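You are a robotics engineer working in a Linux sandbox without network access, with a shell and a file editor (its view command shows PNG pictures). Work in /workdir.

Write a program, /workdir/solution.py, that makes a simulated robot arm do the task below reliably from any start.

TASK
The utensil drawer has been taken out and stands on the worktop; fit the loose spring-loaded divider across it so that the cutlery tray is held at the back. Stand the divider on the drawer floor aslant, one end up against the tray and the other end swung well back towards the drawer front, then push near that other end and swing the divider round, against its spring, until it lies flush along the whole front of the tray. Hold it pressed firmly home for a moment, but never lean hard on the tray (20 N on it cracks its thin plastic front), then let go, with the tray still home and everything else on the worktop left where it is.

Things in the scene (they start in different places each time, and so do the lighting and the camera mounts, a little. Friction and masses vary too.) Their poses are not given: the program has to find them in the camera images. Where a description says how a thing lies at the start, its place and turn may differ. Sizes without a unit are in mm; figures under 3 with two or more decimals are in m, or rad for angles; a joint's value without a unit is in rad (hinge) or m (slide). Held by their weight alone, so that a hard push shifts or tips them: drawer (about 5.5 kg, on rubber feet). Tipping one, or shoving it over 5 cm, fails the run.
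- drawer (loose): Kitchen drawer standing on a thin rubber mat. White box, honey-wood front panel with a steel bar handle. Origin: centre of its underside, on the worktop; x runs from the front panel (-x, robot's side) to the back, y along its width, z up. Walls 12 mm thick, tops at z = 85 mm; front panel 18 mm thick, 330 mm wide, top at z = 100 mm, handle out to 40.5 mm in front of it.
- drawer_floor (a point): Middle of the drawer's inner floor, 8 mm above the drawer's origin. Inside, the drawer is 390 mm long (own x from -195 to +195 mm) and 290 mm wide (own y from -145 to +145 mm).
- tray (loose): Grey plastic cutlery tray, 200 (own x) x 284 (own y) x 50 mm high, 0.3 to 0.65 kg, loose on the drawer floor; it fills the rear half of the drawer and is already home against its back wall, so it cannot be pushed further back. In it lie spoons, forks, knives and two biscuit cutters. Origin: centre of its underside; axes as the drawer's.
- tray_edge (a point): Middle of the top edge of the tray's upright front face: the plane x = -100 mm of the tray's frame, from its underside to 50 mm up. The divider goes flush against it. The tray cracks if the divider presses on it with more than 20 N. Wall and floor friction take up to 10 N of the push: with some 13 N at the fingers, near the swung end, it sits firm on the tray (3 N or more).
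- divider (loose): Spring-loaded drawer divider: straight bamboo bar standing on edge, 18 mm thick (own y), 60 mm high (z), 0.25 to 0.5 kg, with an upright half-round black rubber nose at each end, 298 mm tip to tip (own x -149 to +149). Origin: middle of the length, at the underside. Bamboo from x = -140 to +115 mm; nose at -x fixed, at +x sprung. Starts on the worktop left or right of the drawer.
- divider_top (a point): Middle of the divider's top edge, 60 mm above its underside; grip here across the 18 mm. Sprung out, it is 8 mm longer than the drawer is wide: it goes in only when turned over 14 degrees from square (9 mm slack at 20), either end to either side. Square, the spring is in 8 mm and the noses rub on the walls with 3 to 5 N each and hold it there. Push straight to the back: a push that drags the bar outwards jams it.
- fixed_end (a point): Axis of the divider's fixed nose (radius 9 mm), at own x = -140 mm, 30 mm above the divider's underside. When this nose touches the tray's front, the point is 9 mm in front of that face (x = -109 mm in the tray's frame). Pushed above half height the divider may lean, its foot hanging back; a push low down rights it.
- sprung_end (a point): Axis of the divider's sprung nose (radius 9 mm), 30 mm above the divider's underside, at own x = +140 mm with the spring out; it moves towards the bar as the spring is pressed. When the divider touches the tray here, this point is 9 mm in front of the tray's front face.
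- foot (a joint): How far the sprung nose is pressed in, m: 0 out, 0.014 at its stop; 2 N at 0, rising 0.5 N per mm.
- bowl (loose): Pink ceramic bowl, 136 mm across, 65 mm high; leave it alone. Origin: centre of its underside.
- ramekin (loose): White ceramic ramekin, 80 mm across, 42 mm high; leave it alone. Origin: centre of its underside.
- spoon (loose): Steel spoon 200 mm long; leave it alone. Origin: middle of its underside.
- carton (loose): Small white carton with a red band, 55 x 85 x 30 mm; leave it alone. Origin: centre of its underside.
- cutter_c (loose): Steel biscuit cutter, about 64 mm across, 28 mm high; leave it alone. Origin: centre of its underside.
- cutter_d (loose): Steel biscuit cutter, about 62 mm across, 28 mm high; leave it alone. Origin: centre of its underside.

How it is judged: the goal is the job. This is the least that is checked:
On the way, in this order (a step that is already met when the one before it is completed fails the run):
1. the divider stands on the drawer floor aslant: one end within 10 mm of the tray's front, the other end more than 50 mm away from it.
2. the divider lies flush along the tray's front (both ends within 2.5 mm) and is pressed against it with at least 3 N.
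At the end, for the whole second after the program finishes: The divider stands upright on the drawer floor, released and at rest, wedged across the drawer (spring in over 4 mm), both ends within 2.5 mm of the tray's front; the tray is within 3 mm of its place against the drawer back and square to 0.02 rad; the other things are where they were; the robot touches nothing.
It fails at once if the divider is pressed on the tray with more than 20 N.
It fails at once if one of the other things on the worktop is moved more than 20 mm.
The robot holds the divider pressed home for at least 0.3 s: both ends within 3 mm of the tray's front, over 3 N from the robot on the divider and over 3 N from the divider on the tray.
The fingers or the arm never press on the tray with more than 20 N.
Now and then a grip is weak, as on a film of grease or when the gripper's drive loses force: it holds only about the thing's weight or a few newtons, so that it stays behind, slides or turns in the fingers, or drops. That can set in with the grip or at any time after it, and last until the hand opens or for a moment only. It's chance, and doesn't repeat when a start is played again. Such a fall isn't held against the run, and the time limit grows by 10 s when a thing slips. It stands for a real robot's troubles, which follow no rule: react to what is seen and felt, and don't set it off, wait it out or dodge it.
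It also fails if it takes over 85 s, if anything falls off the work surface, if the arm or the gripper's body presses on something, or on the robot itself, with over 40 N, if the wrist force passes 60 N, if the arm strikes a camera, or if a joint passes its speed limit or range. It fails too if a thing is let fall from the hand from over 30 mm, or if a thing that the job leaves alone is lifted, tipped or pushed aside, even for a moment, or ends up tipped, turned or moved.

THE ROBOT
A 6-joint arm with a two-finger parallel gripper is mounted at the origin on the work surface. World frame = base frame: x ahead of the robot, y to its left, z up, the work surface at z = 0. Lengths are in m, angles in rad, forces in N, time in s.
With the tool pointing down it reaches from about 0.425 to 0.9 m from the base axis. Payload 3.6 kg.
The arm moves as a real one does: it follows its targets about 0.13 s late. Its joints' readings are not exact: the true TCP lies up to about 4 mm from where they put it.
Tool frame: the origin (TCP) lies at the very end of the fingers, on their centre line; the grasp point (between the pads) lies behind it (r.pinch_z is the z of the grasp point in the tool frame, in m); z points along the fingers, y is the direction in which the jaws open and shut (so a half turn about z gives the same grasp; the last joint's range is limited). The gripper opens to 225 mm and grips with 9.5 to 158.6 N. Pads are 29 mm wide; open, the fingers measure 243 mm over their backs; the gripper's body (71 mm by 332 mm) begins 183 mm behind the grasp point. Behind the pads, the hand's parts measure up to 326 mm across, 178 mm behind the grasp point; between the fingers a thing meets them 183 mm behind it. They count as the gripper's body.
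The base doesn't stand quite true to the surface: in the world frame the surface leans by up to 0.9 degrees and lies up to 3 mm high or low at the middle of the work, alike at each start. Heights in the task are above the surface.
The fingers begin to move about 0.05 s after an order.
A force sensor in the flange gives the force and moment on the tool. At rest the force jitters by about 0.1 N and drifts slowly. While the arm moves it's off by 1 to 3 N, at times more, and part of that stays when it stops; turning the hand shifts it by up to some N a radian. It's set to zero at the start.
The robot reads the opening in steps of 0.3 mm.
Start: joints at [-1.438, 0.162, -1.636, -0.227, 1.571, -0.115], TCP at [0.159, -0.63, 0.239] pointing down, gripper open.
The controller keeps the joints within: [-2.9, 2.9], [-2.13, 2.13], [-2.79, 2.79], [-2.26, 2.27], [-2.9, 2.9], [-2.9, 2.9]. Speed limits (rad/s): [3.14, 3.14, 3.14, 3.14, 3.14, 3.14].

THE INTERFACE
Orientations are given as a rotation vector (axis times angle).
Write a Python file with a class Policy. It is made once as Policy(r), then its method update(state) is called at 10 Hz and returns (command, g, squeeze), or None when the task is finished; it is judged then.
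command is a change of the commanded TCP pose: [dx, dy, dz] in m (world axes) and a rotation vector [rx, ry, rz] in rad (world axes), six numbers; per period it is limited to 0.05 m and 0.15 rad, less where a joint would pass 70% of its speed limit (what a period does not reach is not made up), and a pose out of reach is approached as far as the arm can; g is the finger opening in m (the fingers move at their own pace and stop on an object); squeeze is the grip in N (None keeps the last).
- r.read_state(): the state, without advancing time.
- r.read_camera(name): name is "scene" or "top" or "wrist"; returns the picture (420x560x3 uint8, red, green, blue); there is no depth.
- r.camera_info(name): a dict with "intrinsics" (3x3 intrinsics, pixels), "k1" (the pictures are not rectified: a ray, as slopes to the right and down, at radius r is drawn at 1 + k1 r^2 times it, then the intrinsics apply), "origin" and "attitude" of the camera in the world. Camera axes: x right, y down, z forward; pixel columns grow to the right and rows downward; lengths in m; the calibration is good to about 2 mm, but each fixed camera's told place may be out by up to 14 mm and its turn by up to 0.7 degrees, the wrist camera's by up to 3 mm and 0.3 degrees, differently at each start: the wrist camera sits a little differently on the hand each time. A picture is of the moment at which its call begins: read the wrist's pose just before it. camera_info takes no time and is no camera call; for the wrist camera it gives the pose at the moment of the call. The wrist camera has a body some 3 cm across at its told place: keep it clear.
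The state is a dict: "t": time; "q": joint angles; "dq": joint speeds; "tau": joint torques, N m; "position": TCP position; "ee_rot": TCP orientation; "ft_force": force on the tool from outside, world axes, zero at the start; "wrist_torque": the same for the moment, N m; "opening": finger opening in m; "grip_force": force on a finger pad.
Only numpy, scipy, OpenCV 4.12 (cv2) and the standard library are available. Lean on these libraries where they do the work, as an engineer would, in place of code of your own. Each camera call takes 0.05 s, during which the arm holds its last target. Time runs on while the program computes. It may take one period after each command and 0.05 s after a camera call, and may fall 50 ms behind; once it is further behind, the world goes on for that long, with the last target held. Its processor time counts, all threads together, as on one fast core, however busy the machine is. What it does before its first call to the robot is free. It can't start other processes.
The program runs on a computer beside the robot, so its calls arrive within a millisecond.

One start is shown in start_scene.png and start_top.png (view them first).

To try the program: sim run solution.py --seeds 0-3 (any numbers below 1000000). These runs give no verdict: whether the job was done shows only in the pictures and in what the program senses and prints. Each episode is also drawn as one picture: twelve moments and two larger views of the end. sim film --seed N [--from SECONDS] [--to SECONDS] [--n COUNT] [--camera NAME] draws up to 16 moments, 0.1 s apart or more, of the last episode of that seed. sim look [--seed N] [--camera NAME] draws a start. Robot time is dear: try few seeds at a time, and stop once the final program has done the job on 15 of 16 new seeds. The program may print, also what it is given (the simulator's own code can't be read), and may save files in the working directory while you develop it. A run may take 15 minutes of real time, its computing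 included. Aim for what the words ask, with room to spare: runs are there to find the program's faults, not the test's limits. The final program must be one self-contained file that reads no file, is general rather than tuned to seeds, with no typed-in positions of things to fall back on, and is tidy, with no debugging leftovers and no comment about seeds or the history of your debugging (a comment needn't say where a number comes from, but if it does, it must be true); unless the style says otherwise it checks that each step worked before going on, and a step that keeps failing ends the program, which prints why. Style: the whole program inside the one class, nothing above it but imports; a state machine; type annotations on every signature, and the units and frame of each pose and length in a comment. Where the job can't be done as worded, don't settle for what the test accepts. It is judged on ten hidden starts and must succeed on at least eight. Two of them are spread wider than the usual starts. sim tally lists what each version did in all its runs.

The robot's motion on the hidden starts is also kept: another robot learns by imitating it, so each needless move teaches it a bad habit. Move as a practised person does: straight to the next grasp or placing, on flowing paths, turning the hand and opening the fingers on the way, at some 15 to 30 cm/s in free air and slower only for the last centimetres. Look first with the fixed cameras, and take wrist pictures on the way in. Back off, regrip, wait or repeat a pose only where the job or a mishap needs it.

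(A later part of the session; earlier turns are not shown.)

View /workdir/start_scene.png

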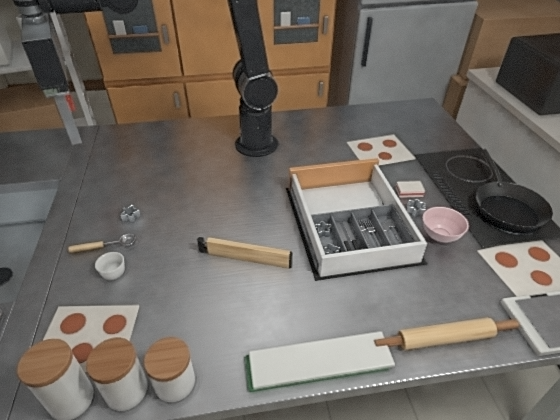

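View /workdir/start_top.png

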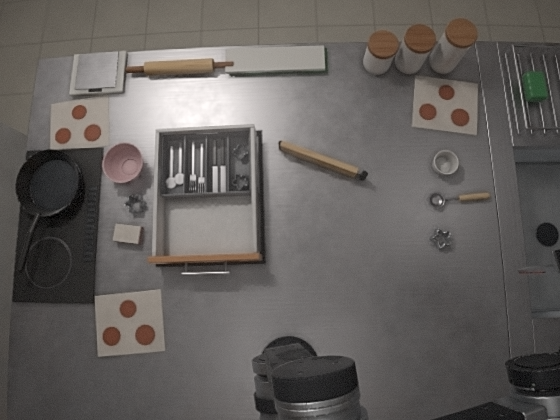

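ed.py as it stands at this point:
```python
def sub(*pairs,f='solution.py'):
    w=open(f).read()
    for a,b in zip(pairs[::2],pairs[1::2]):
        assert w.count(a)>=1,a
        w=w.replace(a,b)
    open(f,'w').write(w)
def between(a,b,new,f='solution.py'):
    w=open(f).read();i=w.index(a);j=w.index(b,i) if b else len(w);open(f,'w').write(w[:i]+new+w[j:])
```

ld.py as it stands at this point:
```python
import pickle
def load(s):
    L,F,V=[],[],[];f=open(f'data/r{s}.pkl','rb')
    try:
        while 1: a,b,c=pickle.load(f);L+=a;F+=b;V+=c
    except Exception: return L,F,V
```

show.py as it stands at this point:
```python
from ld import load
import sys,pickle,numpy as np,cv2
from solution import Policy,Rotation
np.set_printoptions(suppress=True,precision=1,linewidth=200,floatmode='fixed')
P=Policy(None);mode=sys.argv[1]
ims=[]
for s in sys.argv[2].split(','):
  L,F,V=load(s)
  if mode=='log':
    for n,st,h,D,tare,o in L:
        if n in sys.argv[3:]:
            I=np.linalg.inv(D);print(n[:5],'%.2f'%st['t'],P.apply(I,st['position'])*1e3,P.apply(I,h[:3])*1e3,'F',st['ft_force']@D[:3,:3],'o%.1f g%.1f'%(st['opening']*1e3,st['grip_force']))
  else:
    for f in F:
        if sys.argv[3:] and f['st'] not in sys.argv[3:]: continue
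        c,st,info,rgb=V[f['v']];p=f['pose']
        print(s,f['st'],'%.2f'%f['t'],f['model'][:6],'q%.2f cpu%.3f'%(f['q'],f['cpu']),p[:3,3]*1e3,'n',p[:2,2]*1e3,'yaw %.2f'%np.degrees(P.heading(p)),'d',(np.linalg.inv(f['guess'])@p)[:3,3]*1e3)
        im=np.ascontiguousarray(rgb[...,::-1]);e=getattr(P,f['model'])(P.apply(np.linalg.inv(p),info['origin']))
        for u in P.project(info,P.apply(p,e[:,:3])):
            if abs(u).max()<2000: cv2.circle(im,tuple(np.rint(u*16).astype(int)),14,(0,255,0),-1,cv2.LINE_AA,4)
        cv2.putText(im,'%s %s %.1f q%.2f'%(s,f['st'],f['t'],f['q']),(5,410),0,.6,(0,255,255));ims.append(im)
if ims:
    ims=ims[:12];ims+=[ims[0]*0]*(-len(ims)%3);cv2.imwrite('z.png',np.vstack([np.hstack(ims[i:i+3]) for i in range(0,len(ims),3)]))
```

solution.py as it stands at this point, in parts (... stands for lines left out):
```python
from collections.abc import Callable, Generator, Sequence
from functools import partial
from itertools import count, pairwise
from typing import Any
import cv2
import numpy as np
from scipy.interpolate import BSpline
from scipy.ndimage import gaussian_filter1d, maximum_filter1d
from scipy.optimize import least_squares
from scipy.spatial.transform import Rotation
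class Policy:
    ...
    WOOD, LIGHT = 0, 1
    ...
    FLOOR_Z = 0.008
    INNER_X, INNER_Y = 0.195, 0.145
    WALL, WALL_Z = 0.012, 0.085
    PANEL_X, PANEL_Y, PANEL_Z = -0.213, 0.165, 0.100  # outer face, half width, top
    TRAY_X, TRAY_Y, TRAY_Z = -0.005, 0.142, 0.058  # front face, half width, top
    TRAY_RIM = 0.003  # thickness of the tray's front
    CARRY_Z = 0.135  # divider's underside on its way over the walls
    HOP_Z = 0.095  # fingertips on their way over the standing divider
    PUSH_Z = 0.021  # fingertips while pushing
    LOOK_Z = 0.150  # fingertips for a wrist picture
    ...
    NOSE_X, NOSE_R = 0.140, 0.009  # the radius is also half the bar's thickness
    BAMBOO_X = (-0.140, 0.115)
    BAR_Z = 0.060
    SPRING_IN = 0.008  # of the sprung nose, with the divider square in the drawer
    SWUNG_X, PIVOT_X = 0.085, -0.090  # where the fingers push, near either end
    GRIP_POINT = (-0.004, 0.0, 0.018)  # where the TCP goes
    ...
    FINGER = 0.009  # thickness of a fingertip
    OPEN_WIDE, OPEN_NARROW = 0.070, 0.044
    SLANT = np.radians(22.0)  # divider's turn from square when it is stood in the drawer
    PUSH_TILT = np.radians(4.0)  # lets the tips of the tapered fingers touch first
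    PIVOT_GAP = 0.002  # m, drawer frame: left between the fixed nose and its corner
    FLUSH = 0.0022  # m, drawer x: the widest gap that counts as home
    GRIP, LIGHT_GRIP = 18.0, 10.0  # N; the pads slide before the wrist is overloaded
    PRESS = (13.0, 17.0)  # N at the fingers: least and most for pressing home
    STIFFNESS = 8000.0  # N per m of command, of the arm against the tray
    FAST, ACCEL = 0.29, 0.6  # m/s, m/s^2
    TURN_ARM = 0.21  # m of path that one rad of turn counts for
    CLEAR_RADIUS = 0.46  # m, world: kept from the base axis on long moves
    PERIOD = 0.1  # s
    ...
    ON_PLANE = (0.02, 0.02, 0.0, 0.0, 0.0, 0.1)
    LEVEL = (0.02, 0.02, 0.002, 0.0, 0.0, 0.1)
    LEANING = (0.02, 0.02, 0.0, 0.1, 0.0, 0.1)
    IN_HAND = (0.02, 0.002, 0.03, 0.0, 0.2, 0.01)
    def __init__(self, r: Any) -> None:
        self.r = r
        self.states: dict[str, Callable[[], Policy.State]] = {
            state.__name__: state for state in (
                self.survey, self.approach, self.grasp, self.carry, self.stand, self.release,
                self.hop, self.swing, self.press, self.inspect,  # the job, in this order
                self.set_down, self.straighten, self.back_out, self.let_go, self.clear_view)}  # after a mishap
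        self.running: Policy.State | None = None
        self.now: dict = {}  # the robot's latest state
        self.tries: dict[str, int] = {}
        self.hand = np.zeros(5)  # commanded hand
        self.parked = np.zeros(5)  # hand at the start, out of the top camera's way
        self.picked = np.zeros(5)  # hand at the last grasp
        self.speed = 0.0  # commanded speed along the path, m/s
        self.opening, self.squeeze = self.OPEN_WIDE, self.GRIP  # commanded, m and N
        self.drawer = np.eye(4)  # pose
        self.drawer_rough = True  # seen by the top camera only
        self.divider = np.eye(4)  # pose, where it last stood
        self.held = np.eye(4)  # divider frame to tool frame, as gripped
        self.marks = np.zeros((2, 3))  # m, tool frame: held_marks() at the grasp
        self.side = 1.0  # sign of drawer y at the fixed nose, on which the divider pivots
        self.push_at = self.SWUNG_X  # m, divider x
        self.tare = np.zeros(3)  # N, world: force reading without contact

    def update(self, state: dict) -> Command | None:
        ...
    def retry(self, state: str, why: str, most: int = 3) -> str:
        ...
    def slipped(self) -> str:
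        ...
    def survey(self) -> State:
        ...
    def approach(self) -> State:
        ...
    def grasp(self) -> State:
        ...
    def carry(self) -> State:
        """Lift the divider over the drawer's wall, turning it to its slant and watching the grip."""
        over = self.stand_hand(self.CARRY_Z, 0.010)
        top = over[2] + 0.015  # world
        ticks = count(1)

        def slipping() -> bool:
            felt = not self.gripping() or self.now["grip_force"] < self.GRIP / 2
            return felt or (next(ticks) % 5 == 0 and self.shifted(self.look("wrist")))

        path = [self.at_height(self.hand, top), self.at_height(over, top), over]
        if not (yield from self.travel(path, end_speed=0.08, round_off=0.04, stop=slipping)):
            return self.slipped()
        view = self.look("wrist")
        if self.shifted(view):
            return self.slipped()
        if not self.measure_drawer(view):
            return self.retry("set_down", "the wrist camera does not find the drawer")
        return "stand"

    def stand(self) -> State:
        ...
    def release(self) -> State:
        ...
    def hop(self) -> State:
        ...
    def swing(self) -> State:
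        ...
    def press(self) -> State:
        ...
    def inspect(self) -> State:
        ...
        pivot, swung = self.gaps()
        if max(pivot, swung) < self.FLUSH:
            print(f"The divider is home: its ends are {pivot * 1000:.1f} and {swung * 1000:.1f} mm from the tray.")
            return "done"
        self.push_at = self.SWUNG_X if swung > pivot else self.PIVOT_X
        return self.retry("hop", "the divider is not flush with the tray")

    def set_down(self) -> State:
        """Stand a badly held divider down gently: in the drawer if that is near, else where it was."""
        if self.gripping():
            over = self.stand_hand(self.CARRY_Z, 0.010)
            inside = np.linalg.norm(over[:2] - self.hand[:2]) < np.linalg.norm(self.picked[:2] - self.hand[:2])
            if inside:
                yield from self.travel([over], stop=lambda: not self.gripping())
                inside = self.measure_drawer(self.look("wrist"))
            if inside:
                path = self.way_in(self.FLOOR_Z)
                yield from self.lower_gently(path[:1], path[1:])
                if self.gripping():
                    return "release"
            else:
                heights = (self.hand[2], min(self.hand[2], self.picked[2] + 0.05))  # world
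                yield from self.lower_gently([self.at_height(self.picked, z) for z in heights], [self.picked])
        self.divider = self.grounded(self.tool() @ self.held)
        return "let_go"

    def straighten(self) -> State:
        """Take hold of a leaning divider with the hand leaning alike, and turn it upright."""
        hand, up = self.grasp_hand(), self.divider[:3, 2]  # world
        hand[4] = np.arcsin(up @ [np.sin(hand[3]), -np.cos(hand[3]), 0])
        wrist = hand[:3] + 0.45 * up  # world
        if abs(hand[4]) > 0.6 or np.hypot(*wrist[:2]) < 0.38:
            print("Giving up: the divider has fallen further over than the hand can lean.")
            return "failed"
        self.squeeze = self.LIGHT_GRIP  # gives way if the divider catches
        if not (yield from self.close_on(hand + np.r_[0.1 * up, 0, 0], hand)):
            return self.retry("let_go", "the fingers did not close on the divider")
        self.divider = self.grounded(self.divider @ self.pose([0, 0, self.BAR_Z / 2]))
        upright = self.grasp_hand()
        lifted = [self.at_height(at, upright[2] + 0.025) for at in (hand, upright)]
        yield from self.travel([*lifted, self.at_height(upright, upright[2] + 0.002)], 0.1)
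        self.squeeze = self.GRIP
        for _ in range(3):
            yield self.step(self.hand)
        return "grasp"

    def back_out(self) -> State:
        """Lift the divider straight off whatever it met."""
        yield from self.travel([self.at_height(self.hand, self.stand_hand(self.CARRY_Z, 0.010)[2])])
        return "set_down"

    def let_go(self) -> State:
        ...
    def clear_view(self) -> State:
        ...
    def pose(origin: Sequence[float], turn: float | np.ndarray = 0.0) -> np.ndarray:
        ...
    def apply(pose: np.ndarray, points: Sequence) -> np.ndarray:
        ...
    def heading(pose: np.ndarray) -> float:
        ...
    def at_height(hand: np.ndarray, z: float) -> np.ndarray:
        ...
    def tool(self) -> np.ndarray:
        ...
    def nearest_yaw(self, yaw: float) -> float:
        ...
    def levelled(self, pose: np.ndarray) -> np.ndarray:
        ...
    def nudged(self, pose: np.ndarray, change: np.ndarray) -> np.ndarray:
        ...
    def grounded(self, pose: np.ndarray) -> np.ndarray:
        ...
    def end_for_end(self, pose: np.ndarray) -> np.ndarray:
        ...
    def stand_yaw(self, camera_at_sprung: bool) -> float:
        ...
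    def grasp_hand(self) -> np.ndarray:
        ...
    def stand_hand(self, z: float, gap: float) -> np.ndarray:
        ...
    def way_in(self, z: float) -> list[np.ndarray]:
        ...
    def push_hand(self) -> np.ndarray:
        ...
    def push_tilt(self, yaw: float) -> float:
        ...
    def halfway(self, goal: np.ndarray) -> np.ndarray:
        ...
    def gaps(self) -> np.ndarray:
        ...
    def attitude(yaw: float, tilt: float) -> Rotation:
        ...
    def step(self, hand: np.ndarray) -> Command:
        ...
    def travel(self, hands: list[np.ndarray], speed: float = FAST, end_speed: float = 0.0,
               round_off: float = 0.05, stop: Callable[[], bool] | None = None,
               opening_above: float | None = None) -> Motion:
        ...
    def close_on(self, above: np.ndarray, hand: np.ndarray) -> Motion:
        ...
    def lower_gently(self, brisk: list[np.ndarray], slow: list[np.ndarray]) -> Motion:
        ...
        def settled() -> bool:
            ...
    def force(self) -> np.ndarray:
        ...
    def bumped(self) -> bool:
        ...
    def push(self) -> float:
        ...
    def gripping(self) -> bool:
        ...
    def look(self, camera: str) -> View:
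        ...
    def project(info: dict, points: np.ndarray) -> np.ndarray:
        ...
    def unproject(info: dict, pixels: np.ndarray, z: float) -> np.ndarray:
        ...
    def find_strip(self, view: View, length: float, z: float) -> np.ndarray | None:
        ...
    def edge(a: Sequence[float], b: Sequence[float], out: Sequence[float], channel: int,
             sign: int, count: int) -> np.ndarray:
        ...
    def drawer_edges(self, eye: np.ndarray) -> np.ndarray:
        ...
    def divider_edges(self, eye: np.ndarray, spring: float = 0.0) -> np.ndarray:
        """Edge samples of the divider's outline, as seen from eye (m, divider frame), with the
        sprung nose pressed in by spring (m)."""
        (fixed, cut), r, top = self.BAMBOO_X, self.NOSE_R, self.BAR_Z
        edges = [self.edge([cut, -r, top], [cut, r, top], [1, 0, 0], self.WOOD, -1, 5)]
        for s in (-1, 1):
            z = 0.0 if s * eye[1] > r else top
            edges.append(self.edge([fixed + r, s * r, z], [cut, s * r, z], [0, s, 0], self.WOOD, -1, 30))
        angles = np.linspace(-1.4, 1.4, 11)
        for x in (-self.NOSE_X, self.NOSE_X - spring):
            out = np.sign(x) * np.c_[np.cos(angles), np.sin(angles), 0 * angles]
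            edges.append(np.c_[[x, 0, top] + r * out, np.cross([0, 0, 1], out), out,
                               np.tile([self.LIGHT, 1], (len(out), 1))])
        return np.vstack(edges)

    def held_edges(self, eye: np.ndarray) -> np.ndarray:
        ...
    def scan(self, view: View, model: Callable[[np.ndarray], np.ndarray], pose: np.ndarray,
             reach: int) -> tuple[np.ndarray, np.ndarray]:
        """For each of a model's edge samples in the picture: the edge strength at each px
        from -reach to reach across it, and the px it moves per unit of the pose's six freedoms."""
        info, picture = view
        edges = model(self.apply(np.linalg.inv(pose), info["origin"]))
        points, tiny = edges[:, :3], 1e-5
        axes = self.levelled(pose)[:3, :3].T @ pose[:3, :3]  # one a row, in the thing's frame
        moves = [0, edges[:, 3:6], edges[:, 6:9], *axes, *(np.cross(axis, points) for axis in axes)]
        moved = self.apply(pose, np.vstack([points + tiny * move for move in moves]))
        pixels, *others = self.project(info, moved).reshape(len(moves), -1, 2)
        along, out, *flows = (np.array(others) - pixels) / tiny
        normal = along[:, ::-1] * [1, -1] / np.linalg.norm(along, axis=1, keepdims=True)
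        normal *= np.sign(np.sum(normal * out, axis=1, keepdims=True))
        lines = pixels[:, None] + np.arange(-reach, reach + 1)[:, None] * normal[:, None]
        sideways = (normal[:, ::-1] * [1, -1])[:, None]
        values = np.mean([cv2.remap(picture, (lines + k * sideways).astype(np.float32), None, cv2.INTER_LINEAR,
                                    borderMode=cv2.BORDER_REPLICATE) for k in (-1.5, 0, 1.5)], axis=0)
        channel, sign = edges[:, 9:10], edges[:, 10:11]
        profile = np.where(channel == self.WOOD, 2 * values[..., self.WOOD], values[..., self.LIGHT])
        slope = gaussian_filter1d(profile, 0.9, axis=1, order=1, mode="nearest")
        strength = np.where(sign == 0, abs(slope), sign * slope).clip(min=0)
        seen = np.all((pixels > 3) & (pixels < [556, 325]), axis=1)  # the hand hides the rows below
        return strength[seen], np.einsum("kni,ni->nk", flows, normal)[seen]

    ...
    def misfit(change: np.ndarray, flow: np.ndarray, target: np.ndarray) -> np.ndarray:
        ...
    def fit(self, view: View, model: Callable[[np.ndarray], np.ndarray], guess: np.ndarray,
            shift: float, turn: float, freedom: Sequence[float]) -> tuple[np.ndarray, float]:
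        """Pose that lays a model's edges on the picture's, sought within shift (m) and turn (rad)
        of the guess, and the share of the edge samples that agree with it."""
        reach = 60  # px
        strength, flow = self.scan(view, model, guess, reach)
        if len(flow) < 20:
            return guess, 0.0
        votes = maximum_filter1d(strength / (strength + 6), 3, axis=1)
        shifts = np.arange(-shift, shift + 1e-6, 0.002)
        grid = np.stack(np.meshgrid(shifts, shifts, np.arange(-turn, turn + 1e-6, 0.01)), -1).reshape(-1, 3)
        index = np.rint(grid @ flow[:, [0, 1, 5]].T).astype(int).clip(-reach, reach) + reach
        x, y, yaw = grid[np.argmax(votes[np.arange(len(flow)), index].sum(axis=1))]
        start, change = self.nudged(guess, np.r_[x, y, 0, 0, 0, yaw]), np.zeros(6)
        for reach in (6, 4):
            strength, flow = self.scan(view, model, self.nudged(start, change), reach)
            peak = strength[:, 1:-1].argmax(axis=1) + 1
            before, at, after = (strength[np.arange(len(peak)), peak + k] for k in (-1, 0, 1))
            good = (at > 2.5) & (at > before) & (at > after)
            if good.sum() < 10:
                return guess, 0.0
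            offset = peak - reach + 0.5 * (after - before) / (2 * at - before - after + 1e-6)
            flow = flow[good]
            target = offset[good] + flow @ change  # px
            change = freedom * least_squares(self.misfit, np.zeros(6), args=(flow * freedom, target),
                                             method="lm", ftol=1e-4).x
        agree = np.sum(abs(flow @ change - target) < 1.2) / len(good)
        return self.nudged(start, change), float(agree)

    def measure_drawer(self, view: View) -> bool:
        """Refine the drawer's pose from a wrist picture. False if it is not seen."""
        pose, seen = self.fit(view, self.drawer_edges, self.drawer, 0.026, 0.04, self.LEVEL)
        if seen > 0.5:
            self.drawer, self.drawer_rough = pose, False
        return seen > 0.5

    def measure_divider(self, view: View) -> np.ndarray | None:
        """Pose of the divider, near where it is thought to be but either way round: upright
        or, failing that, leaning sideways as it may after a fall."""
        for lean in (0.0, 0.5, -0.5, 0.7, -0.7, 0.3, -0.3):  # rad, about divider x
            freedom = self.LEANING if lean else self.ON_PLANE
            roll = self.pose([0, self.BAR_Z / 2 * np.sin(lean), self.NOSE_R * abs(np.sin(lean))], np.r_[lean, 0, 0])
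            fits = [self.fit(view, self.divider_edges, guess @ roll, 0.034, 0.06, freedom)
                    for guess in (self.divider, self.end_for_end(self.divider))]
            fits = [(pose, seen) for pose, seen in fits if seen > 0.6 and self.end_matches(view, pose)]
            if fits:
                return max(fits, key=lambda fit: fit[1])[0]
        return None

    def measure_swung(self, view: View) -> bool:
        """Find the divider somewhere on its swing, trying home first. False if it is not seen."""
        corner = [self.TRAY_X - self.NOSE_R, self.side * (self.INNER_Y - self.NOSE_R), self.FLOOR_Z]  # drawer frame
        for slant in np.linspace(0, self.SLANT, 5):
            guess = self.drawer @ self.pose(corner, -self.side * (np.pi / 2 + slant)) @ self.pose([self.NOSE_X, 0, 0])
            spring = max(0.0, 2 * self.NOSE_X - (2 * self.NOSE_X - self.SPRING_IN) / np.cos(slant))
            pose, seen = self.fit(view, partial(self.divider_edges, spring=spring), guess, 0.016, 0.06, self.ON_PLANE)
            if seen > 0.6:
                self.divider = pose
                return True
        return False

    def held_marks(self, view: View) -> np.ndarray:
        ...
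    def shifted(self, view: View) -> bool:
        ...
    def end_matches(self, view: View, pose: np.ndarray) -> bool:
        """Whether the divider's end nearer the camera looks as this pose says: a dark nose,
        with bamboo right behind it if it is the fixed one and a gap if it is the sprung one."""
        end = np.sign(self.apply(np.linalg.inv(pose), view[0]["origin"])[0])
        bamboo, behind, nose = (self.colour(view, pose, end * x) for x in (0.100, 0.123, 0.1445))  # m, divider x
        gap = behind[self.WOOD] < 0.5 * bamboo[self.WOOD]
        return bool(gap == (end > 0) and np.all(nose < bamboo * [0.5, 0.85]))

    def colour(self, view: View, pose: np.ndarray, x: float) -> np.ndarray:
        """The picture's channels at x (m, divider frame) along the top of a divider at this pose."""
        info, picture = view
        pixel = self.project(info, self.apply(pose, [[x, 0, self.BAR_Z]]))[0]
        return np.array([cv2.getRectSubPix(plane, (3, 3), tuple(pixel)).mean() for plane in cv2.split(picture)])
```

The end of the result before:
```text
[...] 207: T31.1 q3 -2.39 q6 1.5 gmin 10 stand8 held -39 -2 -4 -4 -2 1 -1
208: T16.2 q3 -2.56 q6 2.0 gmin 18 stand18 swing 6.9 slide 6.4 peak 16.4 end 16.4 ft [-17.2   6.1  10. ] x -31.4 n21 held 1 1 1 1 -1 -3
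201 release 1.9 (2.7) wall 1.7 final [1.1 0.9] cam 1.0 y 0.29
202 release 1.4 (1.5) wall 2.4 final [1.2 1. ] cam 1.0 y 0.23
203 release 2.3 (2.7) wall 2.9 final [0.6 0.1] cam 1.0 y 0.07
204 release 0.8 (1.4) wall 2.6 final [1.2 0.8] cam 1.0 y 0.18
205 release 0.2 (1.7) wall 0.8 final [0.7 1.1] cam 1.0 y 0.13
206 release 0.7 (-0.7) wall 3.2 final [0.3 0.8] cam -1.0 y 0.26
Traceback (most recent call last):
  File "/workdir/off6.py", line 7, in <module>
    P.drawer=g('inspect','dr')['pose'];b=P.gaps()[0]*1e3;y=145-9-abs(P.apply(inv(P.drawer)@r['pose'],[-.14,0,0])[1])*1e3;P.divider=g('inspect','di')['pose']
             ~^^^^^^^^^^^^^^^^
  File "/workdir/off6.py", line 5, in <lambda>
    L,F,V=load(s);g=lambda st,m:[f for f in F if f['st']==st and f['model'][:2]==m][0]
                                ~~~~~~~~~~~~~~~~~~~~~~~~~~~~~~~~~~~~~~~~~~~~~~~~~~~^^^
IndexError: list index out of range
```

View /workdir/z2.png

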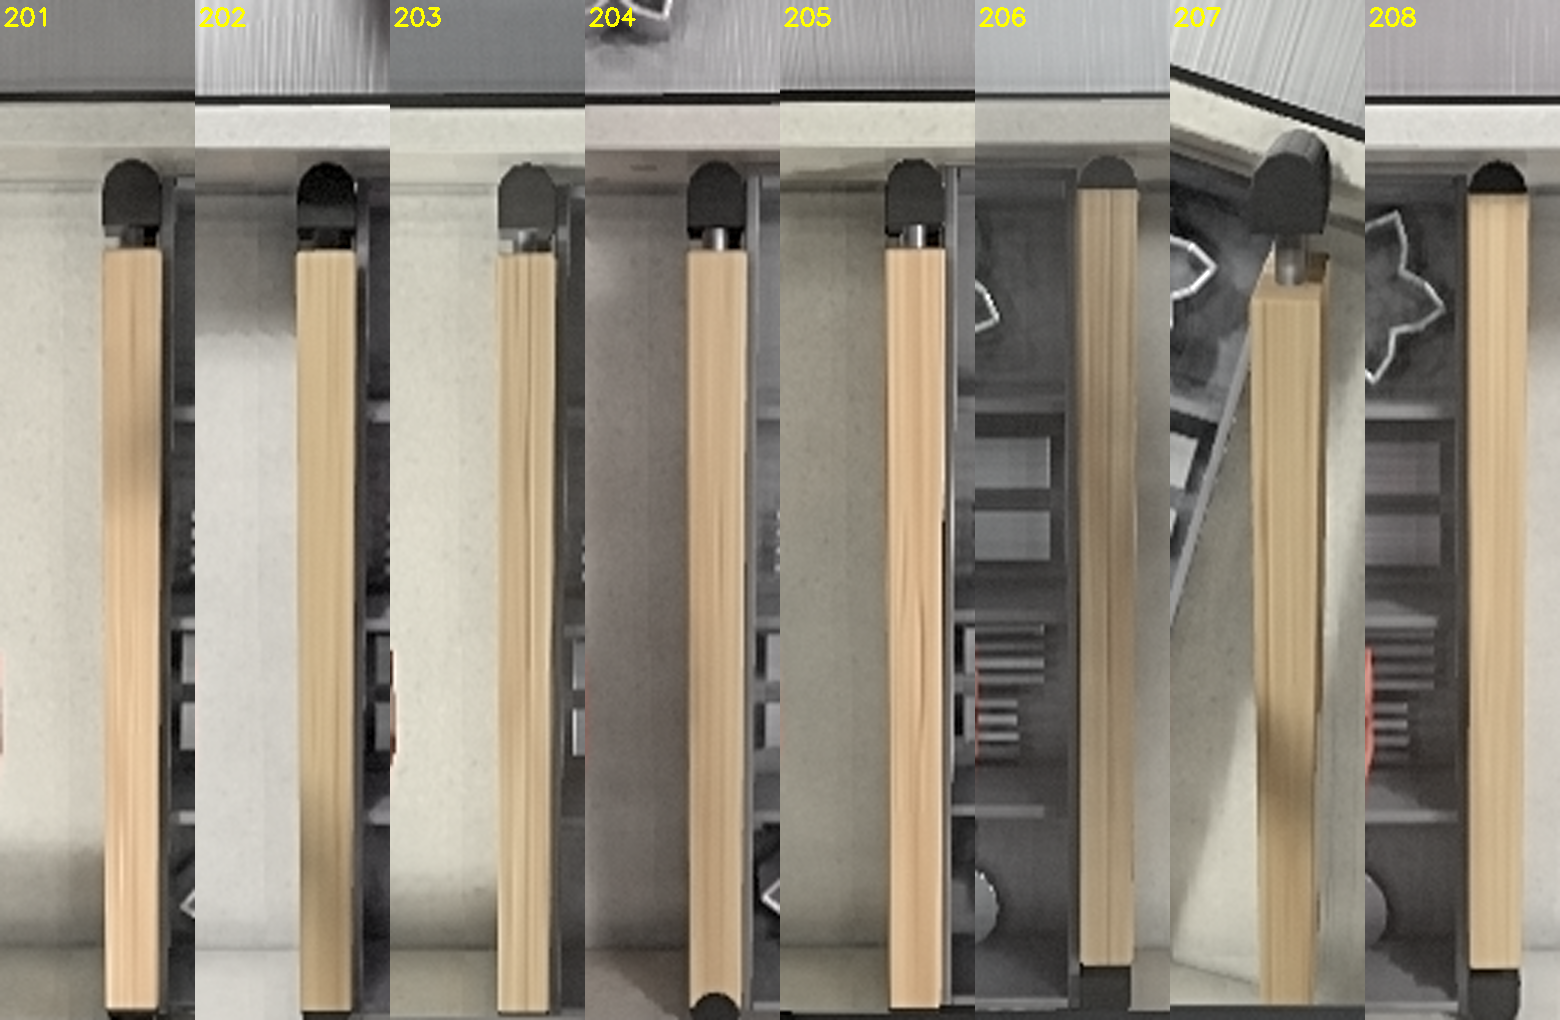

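```bash
cd /workdir; cp data/r207.pkl data/r207a.pkl; python3 show.py fit 207 | head -22; python3 show.py log 207 stand; sed 's/ims=ims\[:12\]/ims=[ims[i] for i in (0,1,3,6,8,14,15,16,17)]/' show.py > show2.py; python3 show2.py fit 207 >/dev/null
```

View /workdir/z.png

```text
207 survey 0.00 drawer q0.63 cpu0.024 [517.3 203.0   0.0] n [0.0 0.0] yaw 1.68 d [2.7 2.7 0.0]
207 approach 2.75 divide q0.95 cpu0.020 [ 501.6 -249.7    0.0] n [0.0 0.0] yaw 15.58 d [11.4 -6.2  0.0]
207 approach 2.75 divide q0.86 cpu0.012 [ 484.8 -254.4    0.0] n [0.0 0.0] yaw -164.40 d [-19.0   5.9   0.0]
207 grasp 4.20 held_e q0.86 cpu0.004 [ 501.5 -248.3    0.0] n [0.0 0.0] yaw 15.58 d [0.4 1.4 0.0]
207 grasp 4.20 held_e q1.00 cpu0.004 [ 499.5 -248.8    2.8] n [66.8 18.6] yaw 15.50 d [-2.1  0.1  2.8]
207 carry 4.75 held_e q0.97 cpu0.004 [ 492.3 -246.5   -0.8] n [13.1 -5.4] yaw 15.56 d [ -4.8   0.0 -38.1]
207 approach 6.00 divide q0.96 cpu0.016 [ 498.0 -244.6    0.0] n [0.0 0.0] yaw 15.49 d [-0.6  2.4  0.0]
207 approach 6.00 divide q0.97 cpu0.012 [ 482.0 -249.0    0.0] n [0.0 0.0] yaw -164.51 d [-7.8 -2.5  0.0]
207 grasp 7.55 held_e q0.80 cpu0.008 [ 481.6 -247.8    0.0] n [0.0 0.0] yaw -164.62 d [ 0.0 -1.3  0.0]
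207 grasp 7.55 held_e q0.80 cpu0.004 [ 482.0 -247.7   -1.1] n [-3.8 -1.0] yaw -164.62 d [-0.4  0.0 -1.1]
207 carry 8.10 held_e q0.80 cpu0.004 [ 475.9 -244.5   35.4] n [22.6 -4.5] yaw -164.63 d [ 0.3 -0.0 -0.3]
207 carry 8.65 held_e q0.80 cpu0.004 [ 478.1 -212.2  142.4] n [11.5 -1.5] yaw -171.32 d [-0.3  0.1 -2.6]
207 carry 9.20 held_e q0.80 cpu0.004 [474.8 -93.8 146.1] n [ 6.2 -2.6] yaw 167.22 d [-0.6  0.1 -3.4]
207 carry 9.75 held_e q0.80 cpu0.008 [469.4  26.7 149.0] n [10.9 -8.5] yaw 145.45 d [ 0.4 -0.1 -0.5]
207 carry 10.30 held_e q0.83 cpu0.004 [457.6 139.2 142.9] n [-5.8 23.6] yaw 124.86 d [-0.3 -0.0 -2.8]
207 carry 10.75 held_e q0.80 cpu0.004 [457.8 193.5 138.7] n [-4.8 26.3] yaw 114.67 d [-1.4 -0.0 -3.2]
207 carry 10.75 drawer q0.85 cpu0.016 [532.6 197.4   0.7] n [0.0 0.0] yaw 0.60 d [-4.5 -7.5  0.7]
207 set_down 13.00 drawer q0.89 cpu0.016 [532.4 197.2   1.0] n [0.0 0.0] yaw 0.57 d [-0.2 -0.1  0.3]
207 release 15.55 held_e q0.46 cpu0.007 [465.9 197.5   9.0] n [0.0 0.0] yaw 111.25 d [ 3.7 -3.4  0.0]
207 approach 17.00 divide q0.32 cpu0.016 [477.2 175.3   9.0] n [0.0 0.0] yaw 109.56 d [-24.8  -2.5   0.0]
207 approach 17.00 divide q0.42 cpu0.020 [477.6 181.0   9.0] n [0.0 0.0] yaw -69.30 d [-5.4  5.0  0.0]
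207 approach 17.00 divide q0.40 cpu0.016 [476.1 163.4  13.3] n [488.4 179.1] yaw 110.12 d [-35.5 -10.1   5.5]
stand 10.75 [-75.1  -6.9 160.5] [-73.3  -1.9 144.2] F [-2.7  2.0 -4.5] o18.0 g18.0
stand 10.90 [-71.1  -1.9 155.4] [-74.3  -4.3 130.0] F [ 0.7  0.5 -2.1] o18.0 g18.0
stand 11.00 [-72.3  -2.2 146.5] [-74.5  -5.0 115.0] F [-0.2 -0.7 -1.8] o18.0 g18.0
stand 11.10 [-73.9  -2.8 133.7] [-74.5  -5.0  99.9] F [-0.5  0.1 -3.0] o18.0 g18.0
stand 11.20 [-74.6  -3.4 119.1] [-74.1  -5.3  84.9] F [ 1.0 -1.1 -3.1] o18.0 g18.0
stand 11.30 [-74.7  -3.6 104.1] [-72.6  -6.2  70.0] F [-0.1  0.3 -3.4] o18.0 g18.0
stand 11.40 [-74.1  -3.8  89.3] [-69.9  -7.9  57.1] F [-0.0  2.3 -0.4] o18.0 g18.0
stand 11.50 [-72.8  -4.6  74.6] [-68.6  -8.6  46.5] F [-1.5  0.9 -0.6] o18.0 g18.0
```

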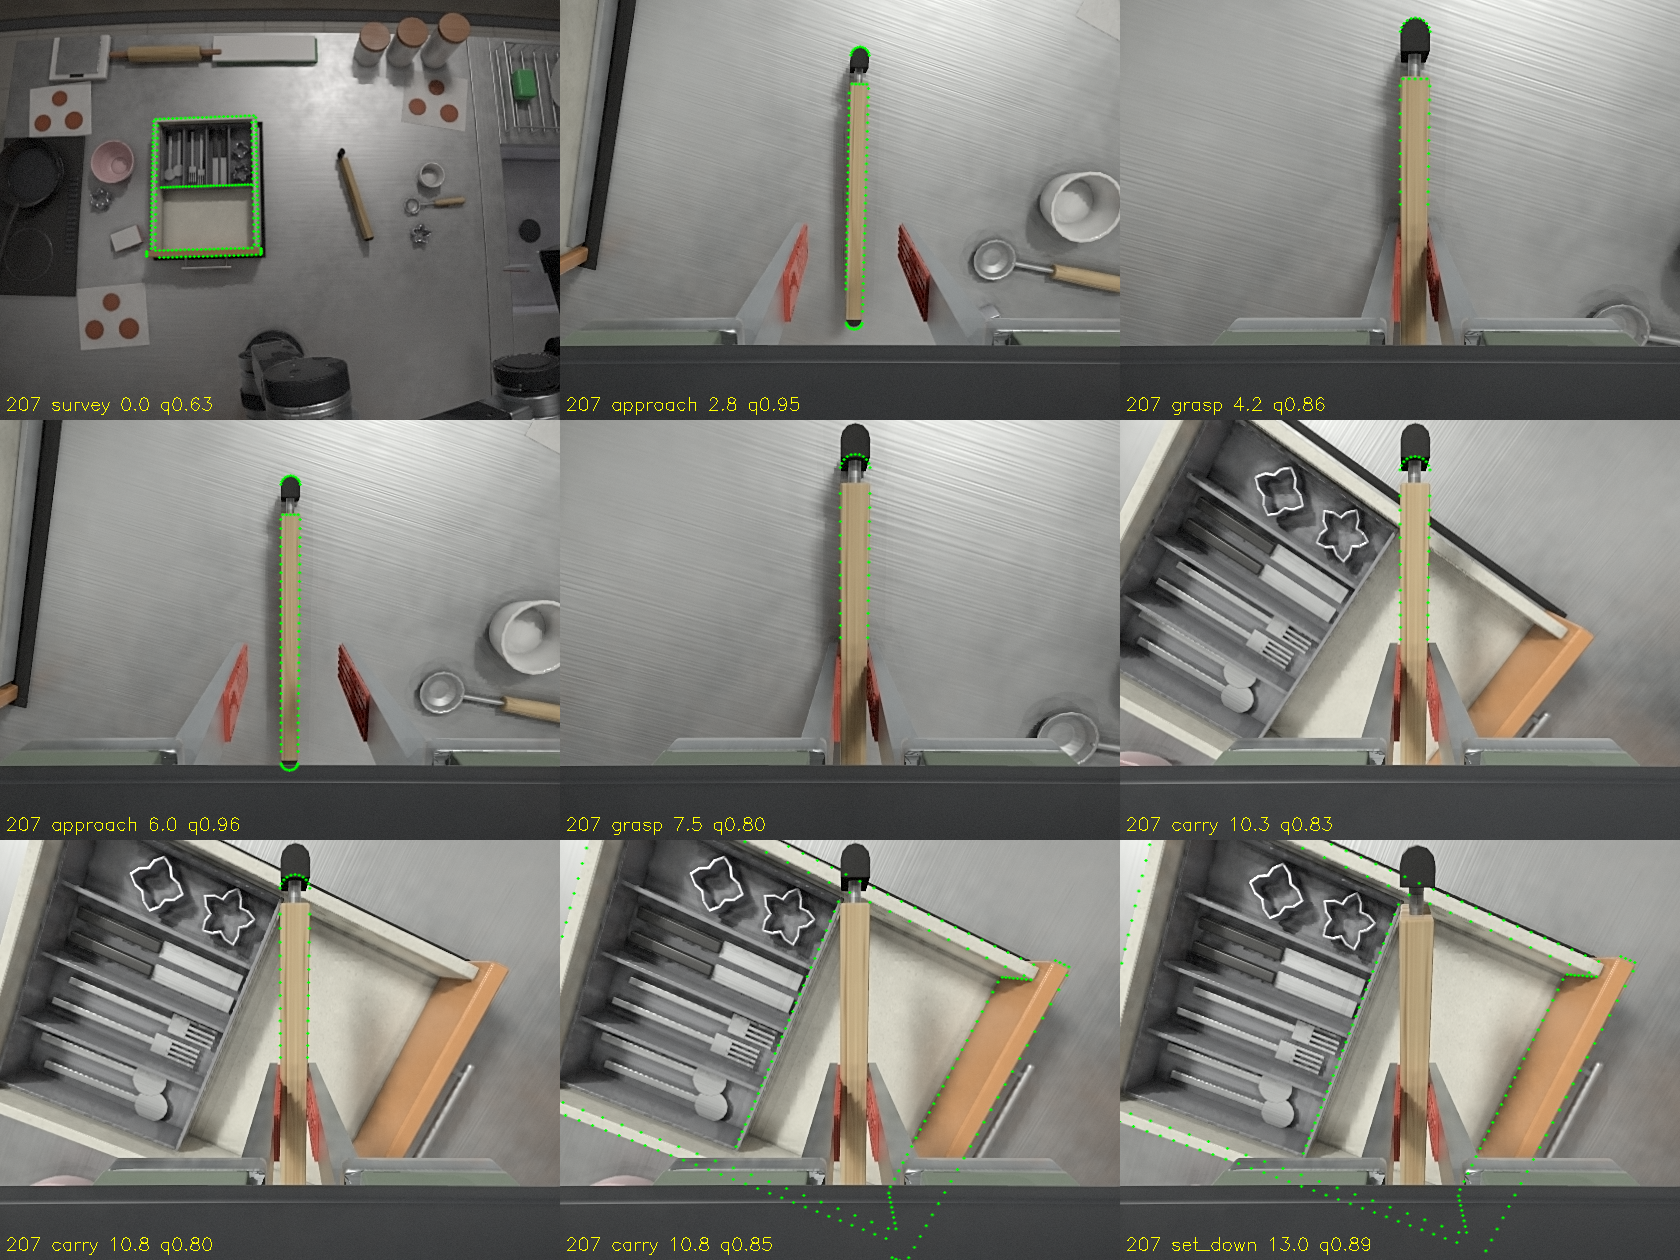

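```bash
cd /workdir; python3 - <<'E'
from ed import *
between("            freedom = self.LEANING if","    def measure_swung(",'''            freedom, enough = (self.LEANING, 0.85) if lean else (self.ON_PLANE, 0.65)
            roll = self.pose([0, self.BAR_Z / 2 * np.sin(lean), self.NOSE_R * abs(np.sin(lean))], np.r_[lean, 0, 0])
            scored = []
            for guess, favour in ((self.divider, 0.1), (self.end_for_end(self.divider), 0.0)):
                pose, seen = self.fit(view, self.divider_edges, guess @ roll, 0.034, 0.06, freedom)
                if seen > enough and self.end_matches(view, pose):
                    scored.append((seen + favour + self.tip_contrast(view, pose), pose))
            if scored:
                return max(scored, key=lambda entry: entry[0])[1]
        return None

''')
sub("    def colour(",'''    def tip_contrast(self, view: View, pose: np.ndarray) -> float:
        """How much lighter (0 to 1) it is just past the nearer nose than on it, if the divider has this pose."""
        end = np.sign(self.apply(np.linalg.inv(pose), view[0]["origin"])[0])
        nose, past = (self.colour(view, pose, end * x)[self.LIGHT] for x in (0.1445, 0.156))  # m, divider x
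        return max(0.0, float((past - nose) / (past + nose + 1)))

    def colour(''',"[556, 325]","[556, 318]","self.set_down, self.straighten, self.back_out, self.let_go, self.clear_view)}  # after a mishap","self.set_down, self.back_out, self.put_back, self.let_go, self.clear_view, self.straighten)}  # mishaps")
between("    def set_down(","    def straighten(",'''    def set_down(self) -> State:
        """Stand a badly held divider down gently in the drawer, unless its old place is nearer."""
        over = self.stand_hand(self.CARRY_Z, 0.010)
        near = np.linalg.norm(over[:2] - self.hand[:2]) < np.linalg.norm(self.picked[:2] - self.hand[:2])
        if near and self.gripping():
            yield from self.travel([over], stop=lambda: not self.gripping())
            if self.gripping() and self.measure_drawer(self.look("wrist")):
                path = self.way_in(self.FLOOR_Z)
                yield from self.lower_gently(path[:1], path[1:])
                if self.gripping():
                    return "release"
        return "put_back"

    def put_back(self) -> State:
        """Stand the divider, if it is still in the fingers, where it was picked up."""
        if self.gripping():
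            heights = (self.hand[2], min(self.hand[2], self.picked[2] + 0.05))  # world
            yield from self.lower_gently([self.at_height(self.picked, z) for z in heights], [self.picked])
        self.divider = self.grounded(self.tool() @ self.held)
        return "let_go"

''')
sub('''self.stand_hand(self.CARRY_Z, 0.010)[2])])
        return "set_down"''','''self.stand_hand(self.CARRY_Z + 0.04, 0.010)[2])])
        return "put_back"''',"whatever it met.","whatever it met, high enough for an end that now hangs low.",
'self.retry("set_down", "the wrist camera','self.retry("put_back", "the wrist camera')
E
cat > off7.py <<'E'
from ld import *;from solution import *;import sys
P=Policy(None)
def view(v): return v[2],cv2.transform(v[3].astype('f4'),np.array([[1,0,-1],[1/3]*3]))
rng=np.random.default_rng(0)
for s in sys.argv[1:]:
    L,F,V=load(s);seen=set()
    for f in F:
        if f['st']!='approach' or f['v'] in seen: continue
        seen.add(f['v']);v=view(V[f['v']]);o=''
        for k in range(12):
            g=f['guess']@P.pose([*rng.uniform(-.012,.012,2)*(k>1),0],rng.uniform(-.02,.02));P.divider=P.end_for_end(g) if k%2 else g
            r=P.measure_divider(v);o+='N' if r is None else 'L' if r[2,2]<.99 else '.' if r[:3,0]@f['pose'][:3,0]>0 and np.linalg.norm(r[:3,3]-f['pose'][:3,3])<.003 else 'X'
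        print(s,round(f['t']),o,end=' | ')
E
python3 off7.py 207a 2 5 7 8 9 13 $(seq 101 108) $(seq 201 206) 208
```

```text
207a 3 .....N...... | 207a 6 ............ | 207a 17 NNNNNNXNNXNN | 207a 21 NNNXNNNNNNNN | 207a 26 XXNNNXNXXNXX | 207a 30 XXNNXXXNNXNX | 2 3 XXXXXXXXXXXX | 5 4 ............ | 7 4 XXXXXXXXXXXX | 7 8 N........... | 8 3 XXXXXXXXXXXX | 8 11 ............ | 9 3 .........X.. | 13 4 ............ | 13 7 ............ | 101 4 ............ | 102 3 ............ | 103 4 ............ | 104 3 ............ | 105 3 ...........X | 106 4 ............ | 107 3 ............ | 108 2 ............ | 201 3 ............ | 202 3 XXXXXXXXXXXX | 203 3 ............ | 204 2 .......X.... | 205 3 ............ | 206 3 ............ | 208 3 ............ |
```

```bash
cd /workdir; cat > off7.py <<'E'
from ld import *;from solution import *;import sys
np.set_printoptions(suppress=True,precision=1)
P=Policy(None)
def view(v): return v[2],cv2.transform(v[3].astype('f4'),np.array([[1,0,-1],[1/3]*3]))
rng=np.random.default_rng(0);n=bad=0
for s in sys.argv[1:]:
    L,F,V=load(s);seen=set()
    for f in F:
        if f['st']!='approach' or f['v'] in seen or f['t']>12: continue
        seen.add(f['v']);v=view(V[f['v']]);P.divider=f['pose'];T=P.measure_divider(v)
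        for k in range(16):
            g=T@P.pose([*rng.uniform(-.026,.026,2),0],rng.uniform(-.03,.03));P.divider=P.end_for_end(g) if k%2 else g
            r=P.measure_divider(v);n+=1
            if r is None or abs(r-T)[:3,3].max()>.003 or r[:3,0]@T[:3,0]<0:
                bad+=1;print(s,k,None if r is None else (np.linalg.inv(T)@r)[0,[0,3]]*[1,1e3],end=' :: ')
                for h in (g,P.end_for_end(g)):
                    p,q=P.fit(v,P.divider_edges,h,.034,.06,P.ON_PLANE);print((np.linalg.inv(T)@p)[:2,3]*1e3,'%.2f'%q,P.end_matches(v,p),'%.2f'%P.tip_contrast(v,p),end=' ; ')
                print(np.sign(P.apply(np.linalg.inv(T),v[0]['origin'])[0]))
print(bad,n)
E
python3 off7.py 207a 2 5 7 8 9 13 $(seq 101 108) $(seq 201 206) 208
```

```text
207a 12 [ 1. -4.] :: [-4.  0.] 0.88 True 0.58 ; [-0.2 -0. ] 0.91 False 0.60 ; 1.0
207a 8 None :: [-9.4 -0. ] 0.84 False 0.00 ; [-0.2 -0. ] 0.96 False 0.58 ; 1.0
207a 15 [ 1.  -3.9] :: [-3.9  0. ] 0.86 True 0.58 ; [-4.9  0. ] 0.90 False 0.58 ; 1.0
5 6 [ 1.  15.9] :: [15.9  0. ] 0.75 True 0.02 ; [-45.4  -0.1] 0.84 False 0.00 ; 1.0
5 10 None :: [50.8  0. ] 0.57 False 0.00 ; [-2.2  0. ] 0.87 False 0.25 ; 1.0
7 10 None :: [-17.2   0. ] 0.89 False 0.00 ; [-29.7   0. ] 0.86 False 0.00 ; 1.0
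8 6 [ 1.  -3.1] :: [-3.1  0.1] 0.87 True 0.60 ; [-0.3 -0. ] 0.89 False 0.58 ; 1.0
9 1 [ -1.  -31.7] :: [0. 0.] 0.91 True 0.25 ; [-31.7   0.1] 0.76 True 0.48 ; -1.0
9 3 [ -1.  -31.8] :: [0. 0.] 0.91 True 0.25 ; [-31.8   0.1] 0.71 True 0.48 ; -1.0
9 6 None :: [-38.5   0.1] 0.63 False 0.17 ; [-39.9  -0. ] 0.66 False 0.24 ; -1.0
9 9 [ -1.  -31.8] :: [-28.3  -0. ] 0.68 False 0.41 ; [-31.8   0.1] 0.73 True 0.48 ; -1.0
9 14 [ -1.  -31.4] :: [-31.2  -0. ] 0.66 False 0.45 ; [-31.4   0.1] 0.74 True 0.46 ; -1.0
102 8 [ 1.  -0.8] :: [-29.   -0.1] 0.85 False 0.00 ; [-46.8  -0. ] 0.84 False 0.00 ; 1.0
106 10 [ 1. -6.] :: [-6. -0.] 0.86 True 0.49 ; [-0.3 -0. ] 0.88 False 0.57 ; 1.0
107 9 [ 1.  -5.3] :: [-5.3 -0. ] 0.86 True 0.48 ; [-0.3  0. ] 0.91 False 0.54 ; 1.0
108 12 None :: [51.   0.1] 0.81 False 0.01 ; [-0.  0.] 0.93 False 0.47 ; -1.0
201 12 [ 1.  -4.3] :: [-4.3 -0.1] 0.88 True 0.50 ; [-0.2  0. ] 0.91 False 0.48 ; 1.0
202 11 None :: [-20.   0.] 0.89 False 0.00 ; [-71.1  -0. ] 0.84 False 0.00 ; 1.0
203 3 None :: [-57.5  -0. ] 0.75 False 0.00 ; [-38.7   0. ] 0.85 False 0.00 ; 1.0
205 1 None :: [-16.8  -0. ] 0.88 False 0.07 ; [-0.3  0. ] 0.91 False 0.47 ; 1.0
20 416
```

```bash
cd /workdir; python3 - <<'E'
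from ed import *
sub('''                pose, seen = self.fit(view, self.divider_edges, guess @ roll, 0.034, 0.06, freedom)
''','''                pose, seen = self.fit_bar(view, guess @ roll, freedom)
''',"    def measure_drawer(",'''    def fit_bar(self, view: View, guess: np.ndarray, freedom: Sequence[float]) -> tuple[np.ndarray, float]:
        """fit() for the divider from a rough pose: first on to its line, where the short
        edges of its ends come within the scans, then along it."""
        pose, _ = self.fit(view, self.divider_edges, guess, 0.034, 0.06, freedom)
        slid = (pose[:3, 3] - guess[:3, 3]) @ pose[:3, 0]  # m, divider x
        return self.fit(view, self.divider_edges, pose @ self.pose([-slid, 0, 0]), 0.034, 0.0, freedom)

    def measure_drawer(''',
'''                               np.tile([self.LIGHT, 1], (len(out), 1))])
''','''                               np.tile([self.LIGHT, 1], (len(out), 1))])
            tip = x + np.sign(x) * r
            edges.append(self.edge([tip, -r / 3, top], [tip, r / 3, top], [np.sign(x), 0, 0], self.LIGHT, 1, 8))
''',"strength / (strength + 6)","strength / (strength + 10)","seen + favour + self.tip_contrast(view, pose)","seen + favour + 0.5 * self.tip_contrast(view, pose)","(self.divider, 0.1)","(self.divider, 0.05)")
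E
sed -i 's/P.fit(v,P.divider_edges,h,.034,.06,P.ON_PLANE)/P.fit_bar(v,h,P.ON_PLANE)/' off7.py; python3 off7.py 207a 2 5 7 8 9 13 $(seq 101 108) $(seq 201 206) 208
cat > off8.py <<'E'
from ld import *;from solution import *;import sys
P=Policy(None)
def view(v): return v[2],cv2.transform(v[3].astype('f4'),np.array([[1,0,-1],[1/3]*3]))
for s in sys.argv[1:]:
    L,F,V=load(s);o=[];H=[]
    for f in F:
        if f['st']=='approach': continue
        m=getattr(P,f['model']) if f['model'][:2]!='di' else partial(P.divider_edges,spring=.008)
        p,q=P.fit(view(V[f['v']]),m,f['guess'],*f['a'])
        if f['a'][0]==0:
            e=np.sign(P.apply(np.linalg.inv(p),V[f['v']][2]['origin'])[0]);H.append(P.apply(np.linalg.inv(f['guess'])@p,[[e*.07,0,.06],[e*.13,0,.06]]))
        else:o.append('%s %.1f/%.2f'%(f['st'][:3],1e3*abs(p-f['pose'])[:3,3].max(),q))
    print(s,*o,'inhand drift %.1f'%(1e3*abs(np.array(H)-H[0]).max()))
L,F,V=load(6);f=[f for f in F if f['st']=='approach' and f['t']>12][0];P.divider=f['guess'];print(P.measure_divider(view(V[f['v']]))[2,2])
E
python3 off8.py $(seq 101 108) $(seq 201 206) 208
```

```text
9 6 None :: [-38.8   0. ] 0.58 False 0.17 ; [-38.7   0.1] 0.64 False 0.17 ; -1.0
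1 416
101 sur 0.1/0.85 gra 0.0/1.00 car 0.0/0.86 rel 0.1/1.00 ins 0.0/0.76 ins 0.1/1.00 inhand drift 3.6
102 sur 0.0/0.46 gra 0.1/0.89 car 0.1/0.85 rel 0.1/0.89 ins 0.0/0.88 ins 0.2/1.00 inhand drift 2.5
103 sur 0.0/0.81 gra 0.1/0.89 car 0.0/0.90 rel 0.1/0.84 ins 0.0/0.71 ins 0.4/0.99 inhand drift 1.4
104 sur 0.0/0.69 gra 0.0/1.00 car 0.1/0.82 rel 0.0/1.00 ins 0.0/0.67 ins 4.0/0.90 inhand drift 2.1
105 sur 0.0/0.61 gra 0.1/0.89 car 11.8/0.72 rel 0.1/0.86 ins 0.0/0.86 ins 2.4/0.85 inhand drift 9.0
106 sur 0.0/0.56 gra 0.1/0.89 car 0.1/0.77 rel 0.1/0.89 ins 0.0/0.82 ins 0.2/1.00 inhand drift 2.7
107 sur 0.0/0.76 gra 0.1/0.89 car 0.1/0.71 rel 0.1/0.84 ins 0.1/0.75 ins 0.2/0.98 inhand drift 2.7
108 sur 2.1/0.57 gra 0.0/1.00 car 0.2/0.95 rel 0.2/0.98 ins 0.0/0.75 ins 0.3/0.90 inhand drift 4.0
201 sur 0.0/0.76 gra 0.1/0.89 car 0.0/0.80 rel 0.1/0.89 ins 0.0/0.76 ins 0.1/1.00 inhand drift 2.0
202 sur 0.0/0.78 gra 0.1/0.89 car 0.3/0.89 rel 0.2/0.80 ins 0.0/0.82 ins 0.1/0.97 inhand drift 3.1
203 sur 0.0/0.89 gra 0.1/0.89 car 0.3/0.80 rel 0.1/0.82 ins 0.0/0.77 ins 0.3/0.99 inhand drift 3.7
204 sur 0.0/0.56 gra 0.1/0.89 car 11.6/0.73 rel 0.1/0.89 ins 0.0/0.73 ins 2.5/0.85 inhand drift 1.9
205 sur 0.0/0.68 gra 0.1/0.89 car 0.4/0.87 rel 0.1/0.89 ins 0.0/0.80 ins 0.2/1.00 inhand drift 2.6
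206 sur 0.0/0.89 gra 0.0/1.00 car 0.0/0.69 rel 0.1/1.00 ins 0.0/0.64 ins 0.4/0.90 inhand drift 3.0
208 sur 0.0/0.84 gra 0.0/1.00 car 0.0/0.80 rel 0.0/1.00 ins 0.0/0.68 ins 0.1/1.00 inhand drift 4.0
1.0
```

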